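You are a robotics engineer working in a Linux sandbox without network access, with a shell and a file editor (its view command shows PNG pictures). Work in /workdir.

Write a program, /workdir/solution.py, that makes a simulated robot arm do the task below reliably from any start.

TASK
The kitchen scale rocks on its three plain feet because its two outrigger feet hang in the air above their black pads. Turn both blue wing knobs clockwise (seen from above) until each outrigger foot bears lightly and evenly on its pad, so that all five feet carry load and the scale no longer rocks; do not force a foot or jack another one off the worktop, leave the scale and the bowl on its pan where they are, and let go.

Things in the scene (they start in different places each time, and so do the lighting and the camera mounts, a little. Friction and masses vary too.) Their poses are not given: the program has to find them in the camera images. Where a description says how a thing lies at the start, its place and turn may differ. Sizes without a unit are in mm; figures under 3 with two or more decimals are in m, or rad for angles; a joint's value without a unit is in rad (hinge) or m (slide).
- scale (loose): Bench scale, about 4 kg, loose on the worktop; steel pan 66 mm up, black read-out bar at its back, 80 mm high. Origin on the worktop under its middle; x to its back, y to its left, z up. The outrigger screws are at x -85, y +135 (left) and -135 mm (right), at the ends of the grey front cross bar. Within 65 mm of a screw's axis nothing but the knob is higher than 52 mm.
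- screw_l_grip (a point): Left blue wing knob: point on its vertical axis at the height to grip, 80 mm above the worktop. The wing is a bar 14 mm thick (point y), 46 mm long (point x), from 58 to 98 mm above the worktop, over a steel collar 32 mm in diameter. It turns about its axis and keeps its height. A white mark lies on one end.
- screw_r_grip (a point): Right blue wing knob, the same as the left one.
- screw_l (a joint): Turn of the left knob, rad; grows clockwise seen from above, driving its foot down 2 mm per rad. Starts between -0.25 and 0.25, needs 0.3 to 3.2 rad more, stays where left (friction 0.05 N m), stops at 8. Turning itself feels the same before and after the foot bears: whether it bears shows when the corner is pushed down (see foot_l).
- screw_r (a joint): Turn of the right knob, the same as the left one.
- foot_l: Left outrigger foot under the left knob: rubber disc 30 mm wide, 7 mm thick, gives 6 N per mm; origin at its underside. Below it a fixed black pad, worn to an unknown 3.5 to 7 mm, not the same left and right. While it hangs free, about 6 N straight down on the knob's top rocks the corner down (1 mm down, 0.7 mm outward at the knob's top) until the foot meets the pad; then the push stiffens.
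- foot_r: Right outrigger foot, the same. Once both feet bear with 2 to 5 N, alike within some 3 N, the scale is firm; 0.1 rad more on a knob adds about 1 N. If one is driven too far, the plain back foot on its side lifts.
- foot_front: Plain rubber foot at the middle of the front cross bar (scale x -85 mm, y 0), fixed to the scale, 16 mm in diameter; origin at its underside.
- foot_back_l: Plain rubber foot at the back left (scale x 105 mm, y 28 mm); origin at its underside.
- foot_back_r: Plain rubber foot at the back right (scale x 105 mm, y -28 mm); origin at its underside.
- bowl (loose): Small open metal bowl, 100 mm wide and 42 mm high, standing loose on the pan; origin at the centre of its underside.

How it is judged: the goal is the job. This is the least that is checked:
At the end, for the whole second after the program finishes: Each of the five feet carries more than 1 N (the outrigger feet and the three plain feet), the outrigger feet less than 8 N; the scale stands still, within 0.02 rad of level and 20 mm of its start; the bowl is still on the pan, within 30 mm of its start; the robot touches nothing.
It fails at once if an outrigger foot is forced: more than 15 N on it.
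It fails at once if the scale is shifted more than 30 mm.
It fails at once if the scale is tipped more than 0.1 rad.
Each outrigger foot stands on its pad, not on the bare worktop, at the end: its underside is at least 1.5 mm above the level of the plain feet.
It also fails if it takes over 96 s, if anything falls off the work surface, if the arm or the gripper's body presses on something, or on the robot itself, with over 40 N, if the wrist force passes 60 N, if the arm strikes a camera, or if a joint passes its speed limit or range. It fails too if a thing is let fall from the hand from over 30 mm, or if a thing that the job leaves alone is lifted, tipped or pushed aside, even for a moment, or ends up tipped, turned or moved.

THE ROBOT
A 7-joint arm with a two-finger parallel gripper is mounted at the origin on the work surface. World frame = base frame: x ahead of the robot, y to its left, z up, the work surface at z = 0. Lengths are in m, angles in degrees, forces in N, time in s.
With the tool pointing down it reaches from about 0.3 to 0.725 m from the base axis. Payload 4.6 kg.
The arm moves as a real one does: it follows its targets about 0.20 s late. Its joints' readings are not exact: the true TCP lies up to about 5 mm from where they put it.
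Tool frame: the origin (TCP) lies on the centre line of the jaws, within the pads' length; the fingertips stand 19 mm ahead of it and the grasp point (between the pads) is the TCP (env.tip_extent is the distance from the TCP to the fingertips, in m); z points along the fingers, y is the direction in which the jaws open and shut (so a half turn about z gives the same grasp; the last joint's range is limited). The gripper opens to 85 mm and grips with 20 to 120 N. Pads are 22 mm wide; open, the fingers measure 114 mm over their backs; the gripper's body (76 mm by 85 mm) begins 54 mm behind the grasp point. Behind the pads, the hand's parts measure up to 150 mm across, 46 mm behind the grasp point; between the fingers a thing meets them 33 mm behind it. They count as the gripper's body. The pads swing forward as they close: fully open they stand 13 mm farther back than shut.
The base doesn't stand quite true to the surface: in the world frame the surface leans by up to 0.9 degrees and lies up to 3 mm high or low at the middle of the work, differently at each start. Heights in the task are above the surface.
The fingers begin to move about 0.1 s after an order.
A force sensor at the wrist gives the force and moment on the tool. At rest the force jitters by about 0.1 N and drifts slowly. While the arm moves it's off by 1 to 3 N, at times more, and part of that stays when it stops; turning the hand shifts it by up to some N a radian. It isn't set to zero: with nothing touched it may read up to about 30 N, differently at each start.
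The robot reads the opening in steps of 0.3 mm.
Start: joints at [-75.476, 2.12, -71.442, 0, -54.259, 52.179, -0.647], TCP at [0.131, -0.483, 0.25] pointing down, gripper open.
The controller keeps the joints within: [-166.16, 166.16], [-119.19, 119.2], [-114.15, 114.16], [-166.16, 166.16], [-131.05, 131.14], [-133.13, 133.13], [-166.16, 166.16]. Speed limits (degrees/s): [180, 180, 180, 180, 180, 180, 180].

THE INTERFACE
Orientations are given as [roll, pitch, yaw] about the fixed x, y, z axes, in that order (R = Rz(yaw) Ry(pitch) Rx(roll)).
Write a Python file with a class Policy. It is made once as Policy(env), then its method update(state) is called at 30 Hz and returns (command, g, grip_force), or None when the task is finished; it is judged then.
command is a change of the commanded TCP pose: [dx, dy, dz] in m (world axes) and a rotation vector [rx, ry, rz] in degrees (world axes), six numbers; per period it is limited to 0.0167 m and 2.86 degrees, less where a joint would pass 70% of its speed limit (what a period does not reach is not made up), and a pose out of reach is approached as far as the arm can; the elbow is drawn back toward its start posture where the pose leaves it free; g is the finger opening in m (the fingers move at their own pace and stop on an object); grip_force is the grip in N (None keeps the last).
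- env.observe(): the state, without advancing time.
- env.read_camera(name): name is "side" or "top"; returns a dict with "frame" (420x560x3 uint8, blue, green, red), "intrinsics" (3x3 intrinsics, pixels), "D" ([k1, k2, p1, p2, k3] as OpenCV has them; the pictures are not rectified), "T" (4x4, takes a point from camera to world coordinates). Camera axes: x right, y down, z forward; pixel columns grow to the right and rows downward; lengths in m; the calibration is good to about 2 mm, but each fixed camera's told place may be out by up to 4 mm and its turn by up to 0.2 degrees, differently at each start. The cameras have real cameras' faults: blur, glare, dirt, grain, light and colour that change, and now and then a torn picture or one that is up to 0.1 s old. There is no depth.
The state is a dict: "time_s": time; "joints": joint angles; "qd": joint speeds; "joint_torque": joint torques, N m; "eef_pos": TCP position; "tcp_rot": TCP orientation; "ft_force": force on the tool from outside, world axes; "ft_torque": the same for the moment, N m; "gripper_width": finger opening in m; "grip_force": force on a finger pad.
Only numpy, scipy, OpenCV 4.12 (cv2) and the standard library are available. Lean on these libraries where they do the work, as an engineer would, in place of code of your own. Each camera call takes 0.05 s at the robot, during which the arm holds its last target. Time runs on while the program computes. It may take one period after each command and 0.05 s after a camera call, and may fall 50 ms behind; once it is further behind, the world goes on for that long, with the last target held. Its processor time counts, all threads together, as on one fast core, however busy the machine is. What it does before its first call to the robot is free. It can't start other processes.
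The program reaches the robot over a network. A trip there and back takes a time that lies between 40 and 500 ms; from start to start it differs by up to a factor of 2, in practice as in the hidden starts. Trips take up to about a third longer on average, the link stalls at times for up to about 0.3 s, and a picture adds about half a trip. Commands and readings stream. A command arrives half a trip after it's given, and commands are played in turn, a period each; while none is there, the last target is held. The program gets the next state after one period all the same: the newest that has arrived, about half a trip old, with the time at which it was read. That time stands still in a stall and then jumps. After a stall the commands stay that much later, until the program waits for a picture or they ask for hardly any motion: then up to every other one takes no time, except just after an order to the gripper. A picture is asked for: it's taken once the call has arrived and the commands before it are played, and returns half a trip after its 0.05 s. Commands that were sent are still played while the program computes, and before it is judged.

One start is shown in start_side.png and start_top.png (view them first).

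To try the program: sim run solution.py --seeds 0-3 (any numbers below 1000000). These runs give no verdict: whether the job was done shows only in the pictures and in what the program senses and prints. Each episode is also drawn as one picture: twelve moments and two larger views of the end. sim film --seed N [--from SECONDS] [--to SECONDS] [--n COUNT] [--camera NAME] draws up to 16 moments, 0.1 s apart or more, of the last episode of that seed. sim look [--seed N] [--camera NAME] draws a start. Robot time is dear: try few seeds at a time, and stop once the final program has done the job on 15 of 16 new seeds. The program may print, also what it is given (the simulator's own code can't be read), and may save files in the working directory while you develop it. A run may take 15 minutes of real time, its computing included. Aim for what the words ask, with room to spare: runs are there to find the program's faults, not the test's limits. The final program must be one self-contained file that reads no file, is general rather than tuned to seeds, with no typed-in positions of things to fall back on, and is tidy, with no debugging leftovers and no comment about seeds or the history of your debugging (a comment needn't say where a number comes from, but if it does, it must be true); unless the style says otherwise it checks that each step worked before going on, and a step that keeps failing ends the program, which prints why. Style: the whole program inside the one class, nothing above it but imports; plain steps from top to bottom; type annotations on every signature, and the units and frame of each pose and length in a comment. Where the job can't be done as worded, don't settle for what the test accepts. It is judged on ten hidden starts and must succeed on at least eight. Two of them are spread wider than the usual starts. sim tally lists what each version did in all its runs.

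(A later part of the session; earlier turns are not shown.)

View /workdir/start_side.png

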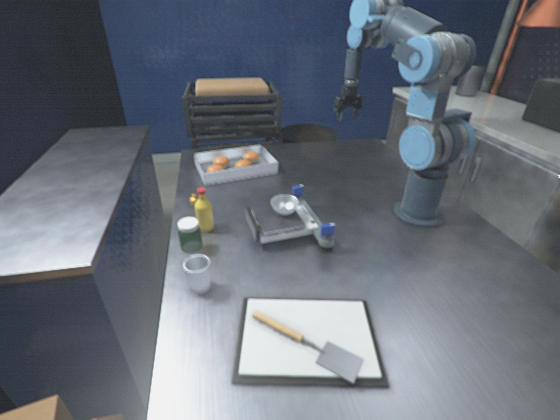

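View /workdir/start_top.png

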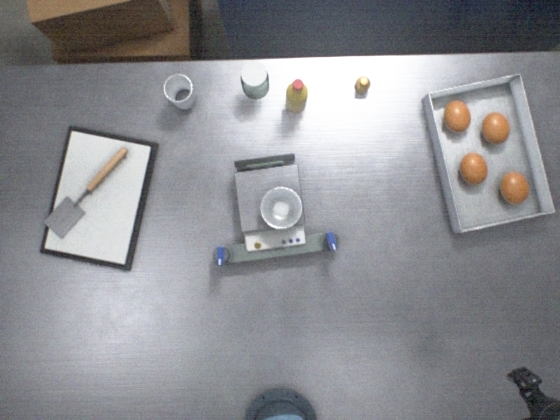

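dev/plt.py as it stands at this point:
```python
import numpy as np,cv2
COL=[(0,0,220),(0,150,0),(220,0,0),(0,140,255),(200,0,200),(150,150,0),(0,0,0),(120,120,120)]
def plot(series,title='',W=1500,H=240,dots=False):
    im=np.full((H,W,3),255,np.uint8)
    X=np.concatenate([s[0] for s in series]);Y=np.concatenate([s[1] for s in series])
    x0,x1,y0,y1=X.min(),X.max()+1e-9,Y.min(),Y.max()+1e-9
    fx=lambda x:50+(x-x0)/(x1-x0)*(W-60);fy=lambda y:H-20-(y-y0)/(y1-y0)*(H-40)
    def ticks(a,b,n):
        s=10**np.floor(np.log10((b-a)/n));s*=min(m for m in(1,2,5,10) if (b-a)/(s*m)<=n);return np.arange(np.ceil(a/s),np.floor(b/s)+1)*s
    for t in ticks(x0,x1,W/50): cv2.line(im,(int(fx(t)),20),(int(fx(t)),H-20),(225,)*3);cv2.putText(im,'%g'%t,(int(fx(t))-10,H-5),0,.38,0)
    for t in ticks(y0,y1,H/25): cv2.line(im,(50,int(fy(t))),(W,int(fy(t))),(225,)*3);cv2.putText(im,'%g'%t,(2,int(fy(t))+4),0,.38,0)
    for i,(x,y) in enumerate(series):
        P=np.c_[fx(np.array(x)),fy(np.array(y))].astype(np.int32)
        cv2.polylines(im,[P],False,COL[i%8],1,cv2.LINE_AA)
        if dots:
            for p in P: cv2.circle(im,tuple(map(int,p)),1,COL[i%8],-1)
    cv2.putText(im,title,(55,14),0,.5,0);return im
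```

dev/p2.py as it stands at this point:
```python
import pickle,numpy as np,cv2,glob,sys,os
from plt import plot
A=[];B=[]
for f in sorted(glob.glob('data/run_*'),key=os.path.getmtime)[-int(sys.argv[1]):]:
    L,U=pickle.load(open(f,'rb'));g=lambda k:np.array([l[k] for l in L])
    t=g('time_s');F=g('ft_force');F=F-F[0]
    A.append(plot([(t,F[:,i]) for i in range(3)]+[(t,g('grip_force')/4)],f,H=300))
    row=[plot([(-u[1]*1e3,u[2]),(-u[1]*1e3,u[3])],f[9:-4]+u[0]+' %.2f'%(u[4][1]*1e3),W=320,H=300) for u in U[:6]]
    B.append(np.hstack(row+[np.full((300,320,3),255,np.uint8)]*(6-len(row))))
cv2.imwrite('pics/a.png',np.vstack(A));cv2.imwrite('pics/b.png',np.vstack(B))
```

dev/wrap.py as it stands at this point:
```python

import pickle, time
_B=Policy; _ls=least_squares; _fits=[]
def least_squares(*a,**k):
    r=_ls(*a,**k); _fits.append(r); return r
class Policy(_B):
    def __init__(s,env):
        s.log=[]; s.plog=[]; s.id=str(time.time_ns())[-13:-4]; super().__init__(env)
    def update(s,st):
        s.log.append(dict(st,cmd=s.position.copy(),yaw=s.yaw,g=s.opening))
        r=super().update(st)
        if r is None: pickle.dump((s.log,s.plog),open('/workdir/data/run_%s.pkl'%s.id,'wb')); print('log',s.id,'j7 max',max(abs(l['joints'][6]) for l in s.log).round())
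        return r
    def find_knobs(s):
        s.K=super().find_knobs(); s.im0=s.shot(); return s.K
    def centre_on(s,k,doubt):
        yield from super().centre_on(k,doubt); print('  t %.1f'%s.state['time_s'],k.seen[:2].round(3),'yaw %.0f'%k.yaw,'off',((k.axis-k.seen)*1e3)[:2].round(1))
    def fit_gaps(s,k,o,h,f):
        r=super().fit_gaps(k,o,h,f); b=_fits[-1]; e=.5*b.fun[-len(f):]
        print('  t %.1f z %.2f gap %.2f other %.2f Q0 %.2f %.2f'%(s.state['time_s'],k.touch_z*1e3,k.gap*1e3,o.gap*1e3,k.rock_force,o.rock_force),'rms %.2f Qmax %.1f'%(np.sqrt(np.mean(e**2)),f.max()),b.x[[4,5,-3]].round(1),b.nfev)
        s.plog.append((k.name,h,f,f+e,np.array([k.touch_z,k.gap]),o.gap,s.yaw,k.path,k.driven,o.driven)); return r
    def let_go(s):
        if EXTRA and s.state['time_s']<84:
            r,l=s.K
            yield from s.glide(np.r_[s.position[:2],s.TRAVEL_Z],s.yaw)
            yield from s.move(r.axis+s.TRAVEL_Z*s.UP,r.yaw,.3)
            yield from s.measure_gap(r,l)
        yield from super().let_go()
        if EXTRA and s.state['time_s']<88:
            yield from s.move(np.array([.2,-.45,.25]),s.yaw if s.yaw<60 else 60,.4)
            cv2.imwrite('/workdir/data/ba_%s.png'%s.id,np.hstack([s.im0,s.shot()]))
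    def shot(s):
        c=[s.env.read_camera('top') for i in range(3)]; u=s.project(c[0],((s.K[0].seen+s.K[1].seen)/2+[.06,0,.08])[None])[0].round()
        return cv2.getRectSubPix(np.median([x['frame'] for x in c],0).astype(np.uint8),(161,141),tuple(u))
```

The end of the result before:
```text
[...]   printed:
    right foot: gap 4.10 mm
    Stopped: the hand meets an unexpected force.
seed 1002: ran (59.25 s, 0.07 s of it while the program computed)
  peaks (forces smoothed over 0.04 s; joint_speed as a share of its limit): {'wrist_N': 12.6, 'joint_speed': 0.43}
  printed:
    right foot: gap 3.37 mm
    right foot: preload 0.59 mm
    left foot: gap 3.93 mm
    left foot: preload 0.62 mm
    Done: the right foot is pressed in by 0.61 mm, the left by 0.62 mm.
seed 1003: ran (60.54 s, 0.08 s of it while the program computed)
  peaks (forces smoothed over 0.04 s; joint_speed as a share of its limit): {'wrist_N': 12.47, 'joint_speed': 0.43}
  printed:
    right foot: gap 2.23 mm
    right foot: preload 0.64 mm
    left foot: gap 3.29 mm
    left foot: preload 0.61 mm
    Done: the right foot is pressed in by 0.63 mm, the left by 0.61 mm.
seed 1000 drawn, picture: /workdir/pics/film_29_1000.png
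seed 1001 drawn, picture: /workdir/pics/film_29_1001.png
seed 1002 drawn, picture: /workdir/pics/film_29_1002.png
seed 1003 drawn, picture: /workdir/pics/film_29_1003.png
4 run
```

```bash
cd /workdir; (cat solution.py; echo EXTRA=False; sed 's/ s.im0=s.shot();//' dev/wrap.py) > dev/logged.py; sim run dev/logged.py --seeds 1001
cat > dev/p3.py <<'E'
import pickle,numpy as np,cv2,glob,sys,os
from plt import plot
L,U=pickle.load(open(max(glob.glob('data/run_*'),key=os.path.getmtime),'rb'));F0=L[0]['ft_force'];M0=L[0]['ft_torque']
A=plot([(np.array([l['time_s'] for l in L]),np.array([l['ft_force'][i]-F0[i] for l in L])) for i in range(3)],'all',H=330)
L=[l for l in L if float(sys.argv[1])<l['time_s']<float(sys.argv[2])];g=lambda k:np.array([l[k] for l in L])
t=g('time_s');F=g('ft_force')-F0;M=g('ft_torque')-M0;P=g('eef_pos')*1e3;C=g('cmd')*1e3;c=C[np.argmax(g('grip_force')>15)];print(F0)
cv2.imwrite('pics/a.png',np.vstack([A,plot([(t,F[:,i]) for i in range(3)],'F',H=300),plot([(t,M[:,i]) for i in range(3)],'M'),plot([(t,(X-c)[:,i].clip(-4,4)) for X in(P,C) for i in range(3)],'P,C'),plot([(t,g('yaw')),(t,g('gripper_width')*1e3),(t,g('grip_force'))],'yaw w f')]))
E
python3 dev/p3.py 22 30
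```

View /workdir/pics/a.png

```text
seed 1001: ran (29.09 s, 0.09 s of it while the program computed)
  peaks (forces smoothed over 0.04 s; joint_speed as a share of its limit): {'wrist_N': 14.12, 'joint_speed': 0.43}
  printed:
      t 12.3 [ 0.432 -0.256] yaw -3 off [-5.  -5.2]
      t 21.9 z 113.01 gap 4.10 other 10.00 Q0 4.16 4.18 rms 0.24 Qmax 12.8 [-0.   1.  -0.7] 9
    right foot: gap 4.10 mm
    Stopped: the hand meets an unexpected force.
    log 867388040 j7 max 95.0
seed 1001 drawn, picture: /workdir/pics/film_30_1001.png
1 run
[-4.08335477  0.33966302  0.72900777]
```

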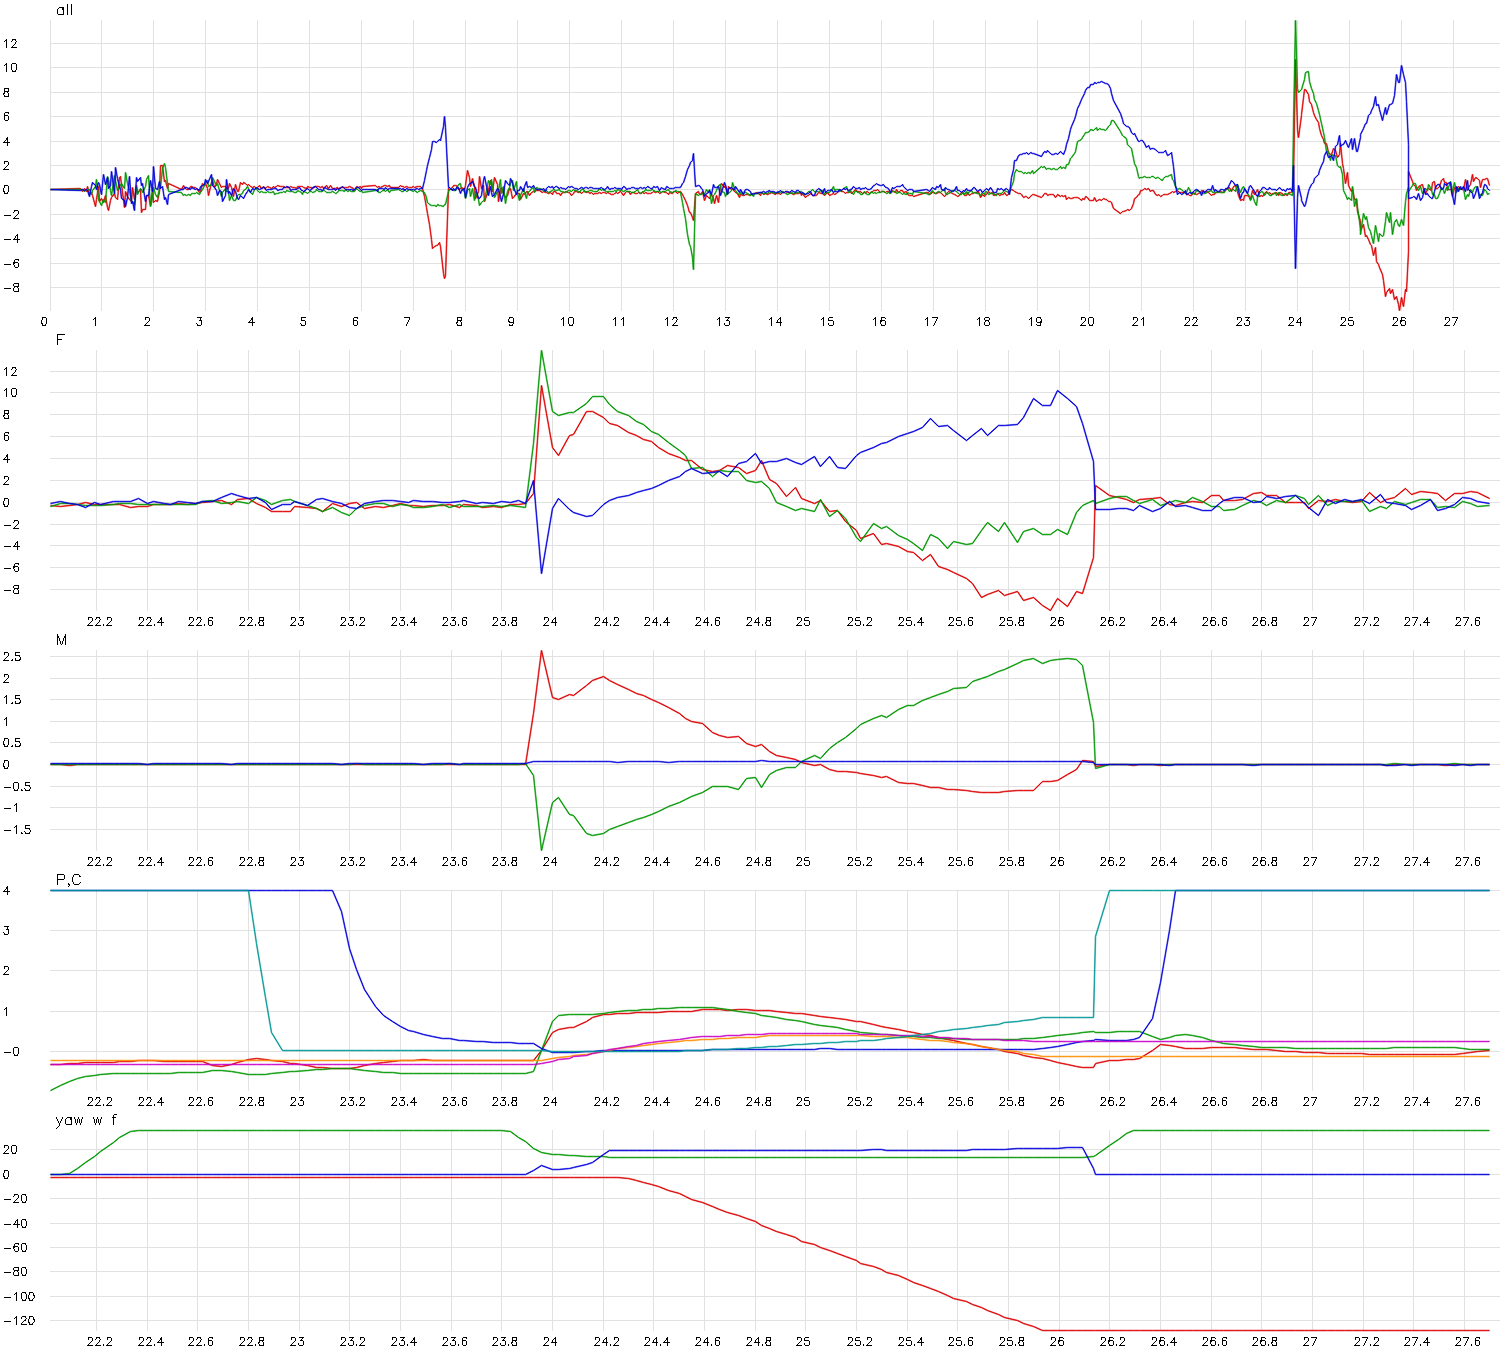

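```bash
cd /workdir; python3 dev/p3.py 6.5 13.5; f=$(sim look --seed 1001 --camera top | awk '{print $2}'); python3 - $f <<'E'
import cv2,sys,numpy as np,pickle,glob,os
im=cv2.imread(sys.argv[1]);cv2.imwrite('pics/c.png',cv2.resize(im[170:310,230:450],None,fx=6,fy=6,interpolation=2))
L,U=pickle.load(open(max(glob.glob('data/run_*'),key=os.path.getmtime),'rb'))
for l in L:
    t=l['time_s']
    if 7.1<t<7.7 or 12.05<t<12.5 or 23.8<t<24.3: print('%.2f g %.1f w %.1f'%(t,l['g']*1e3,l['gripper_width']*1e3),(l['ft_force']-L[0]['ft_force']).round(1),(l['ft_torque']-L[0]['ft_torque']).round(3),(l['eef_pos']*1e3).round(1))
E
```

View /workdir/pics/c.png

```text
[-4.08335477  0.33966302  0.72900777]
7.12 g 55.4 w 57.1 [ 0.2 -0.   0.1] [-0.004  0.005  0.   ] [ 432.2 -255.7   88.2]
7.17 g 55.2 w 56.8 [ 0.1 -0.1  0.1] [ 0.003  0.042 -0.004] [ 432.2 -255.7   88.2]
7.20 g 55.0 w 56.8 [-0.6 -0.2  0.8] [-0.033  0.182  0.   ] [ 432.1 -255.7   88.2]
7.23 g 54.7 w 56.4 [-1.4 -0.7  1.5] [-0.109  0.362  0.009] [ 432.1 -255.7   88.2]
7.26 g 77.6 w 56.4 [-1.9 -1.   2. ] [-0.168  0.503  0.017] [ 432.1 -255.7   88.2]
7.29 g 77.6 w 56.1 [-2.8 -1.2  2.6] [-0.214  0.679  0.021] [ 432.  -255.7   88.2]
7.33 g 77.6 w 55.7 [-4.1 -1.3  3.3] [-0.219  0.887  0.024] [ 431.9 -255.7   88.2]
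7.37 g 77.6 w 55.7 [-4.8 -1.3  3.9] [-0.218  1.039  0.025] [ 431.9 -255.8   88.2]
7.39 g 77.6 w 55.4 [-4.7 -1.3  3.9] [-0.212  1.03   0.023] [ 431.8 -255.8   88.2]
7.43 g 77.6 w 55.4 [-4.5 -1.3  3.8] [-0.207  1.016  0.019] [ 431.8 -255.8   88.2]
7.46 g 77.6 w 55.4 [-4.6 -1.2  4. ] [-0.207  1.015  0.026] [ 431.8 -255.8   88.2]
7.49 g 77.6 w 55.4 [-4.3 -1.3  4.1] [-0.217  1.005  0.028] [ 431.8 -255.8   88.2]
7.52 g 77.6 w 55.4 [-4.6 -1.3  4. ] [-0.216  1.007  0.022] [ 431.8 -255.8   88.2]
7.57 g 77.6 w 55.0 [-6.9 -1.3  5.2] [-0.241  1.477  0.023] [ 431.8 -255.8   88.2]
7.59 g 77.6 w 55.0 [-7.3 -1.2  6. ] [-0.224  1.574  0.031] [ 431.7 -255.7   88.2]
7.62 g 77.6 w 54.7 [-7.  -1.2  5.1] [-0.223  1.489  0.025] [ 431.7 -255.7   88.2]
7.67 g 77.6 w 60.5 [ 0.1 -0.2  0.2] [-0.003  0.019 -0.008] [ 431.8 -255.7   88.2]
7.68 g 77.6 w 63.0 [0.1 0.  0.2] [-0.001 -0.002 -0.007] [ 431.8 -255.8   88.2]
12.07 g 24.1 w 25.5 [-0.3 -0.1  0.2] [-0.006  0.001  0.012] [ 427.3 -255.7   88.1]
12.09 g 23.9 w 25.5 [-0.2 -0.2  0.2] [-0.001 -0.001  0.018] [ 427.4 -255.7   88.1]
12.12 g 23.7 w 25.1 [-0.1 -0.2  0.2] [-0.013  0.004  0.014] [ 427.4 -255.7   88.1]
12.17 g 23.4 w 24.8 [-0.4 -1.   0.5] [-0.195  0.033  0.023] [ 427.3 -255.7   88.1]
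12.19 g 23.2 w 24.8 [-0.6 -1.6  0.6] [-0.263  0.084  0.022] [ 427.4 -255.7   88.1]
12.22 g 46.0 w 24.4 [-0.8 -2.4  1.1] [-0.384  0.134  0.025] [ 427.4 -255.7   88.2]
12.27 g 46.0 w 24.1 [-1.3 -3.7  1.6] [-0.617  0.227  0.047] [ 427.4 -255.8   88.2]
12.30 g 46.0 w 23.7 [-1.9 -4.5  2. ] [-0.778  0.286  0.039] [ 427.4 -255.8   88.2]
12.32 g 46.0 w 23.7 [-1.9 -4.6  2.2] [-0.826  0.321  0.041] [ 427.4 -255.9   88.2]
12.36 g 46.0 w 23.4 [-2.2 -5.5  2.4] [-0.989  0.385  0.048] [ 427.4 -255.9   88.2]
12.38 g 46.0 w 23.4 [-2.5 -6.5  3. ] [-1.157  0.461  0.058] [ 427.4 -256.    88.3]
12.43 g 46.0 w 26.8 [-0.3 -0.3  0.2] [-0.013  0.008  0.015] [ 427.3 -255.9   88.2]
12.47 g 46.0 w 33.0 [-0.1 -0.4  0.3] [-0.012  0.013  0.012] [ 427.3 -255.9   88.2]
23.83 g 15.9 w 34.7 [-0.2 -0.3 -0. ] [-0.001  0.001  0.016] [ 427.1 -261.    80.2]
23.87 g 15.5 w 29.9 [-0.2 -0.4  0.1] [-0.002  0.009  0.014] [ 427.1 -261.    80.2]
23.89 g 15.1 w 26.5 [-0.2 -0.5 -0.1] [-0.006  0.015  0.017] [ 427.1 -261.    80.2]
23.93 g 14.7 w 21.3 [0.8 5.4 2. ] [ 1.188 -0.253  0.077] [ 427.1 -261.    80.2]
23.96 g 14.3 w 17.5 [10.7 13.9 -6.5] [ 2.656 -1.984  0.078] [ 427.4 -260.4   80.1]
24.00 g 13.9 w 16.2 [ 5.   8.3 -0.6] [ 1.55  -0.878  0.063] [ 427.8 -259.7   80. ]
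24.02 g 13.5 w 15.8 [4.3 7.9 0.3] [ 1.501 -0.762  0.066] [ 427.9 -259.6   80. ]
24.07 g 13.1 w 15.5 [ 6.1  8.2 -0.7] [ 1.616 -1.163  0.069] [ 428.  -259.5   80. ]
24.08 g 12.6 w 15.1 [ 6.2  8.2 -0.9] [ 1.593 -1.193  0.07 ] [ 428.  -259.5   80. ]
24.13 g 12.2 w 14.4 [ 8.3  9.  -1.3] [ 1.83  -1.597  0.064] [ 428.1 -259.5   80. ]
24.16 g 11.8 w 14.4 [ 8.3  9.6 -1.2] [ 1.958 -1.652  0.073] [ 428.2 -259.5   80. ]
24.20 g 11.4 w 14.1 [ 7.8  9.7 -0.2] [ 2.031 -1.611  0.067] [ 428.3 -259.5   80. ]
24.23 g 11.0 w 13.8 [7.2 8.9 0.1] [ 1.949 -1.517  0.06 ] [ 428.3 -259.5   80. ]
24.26 g 11.0 w 13.8 [7.  8.3 0.4] [ 1.848 -1.431  0.057] [ 428.3 -259.5   80. ]
```

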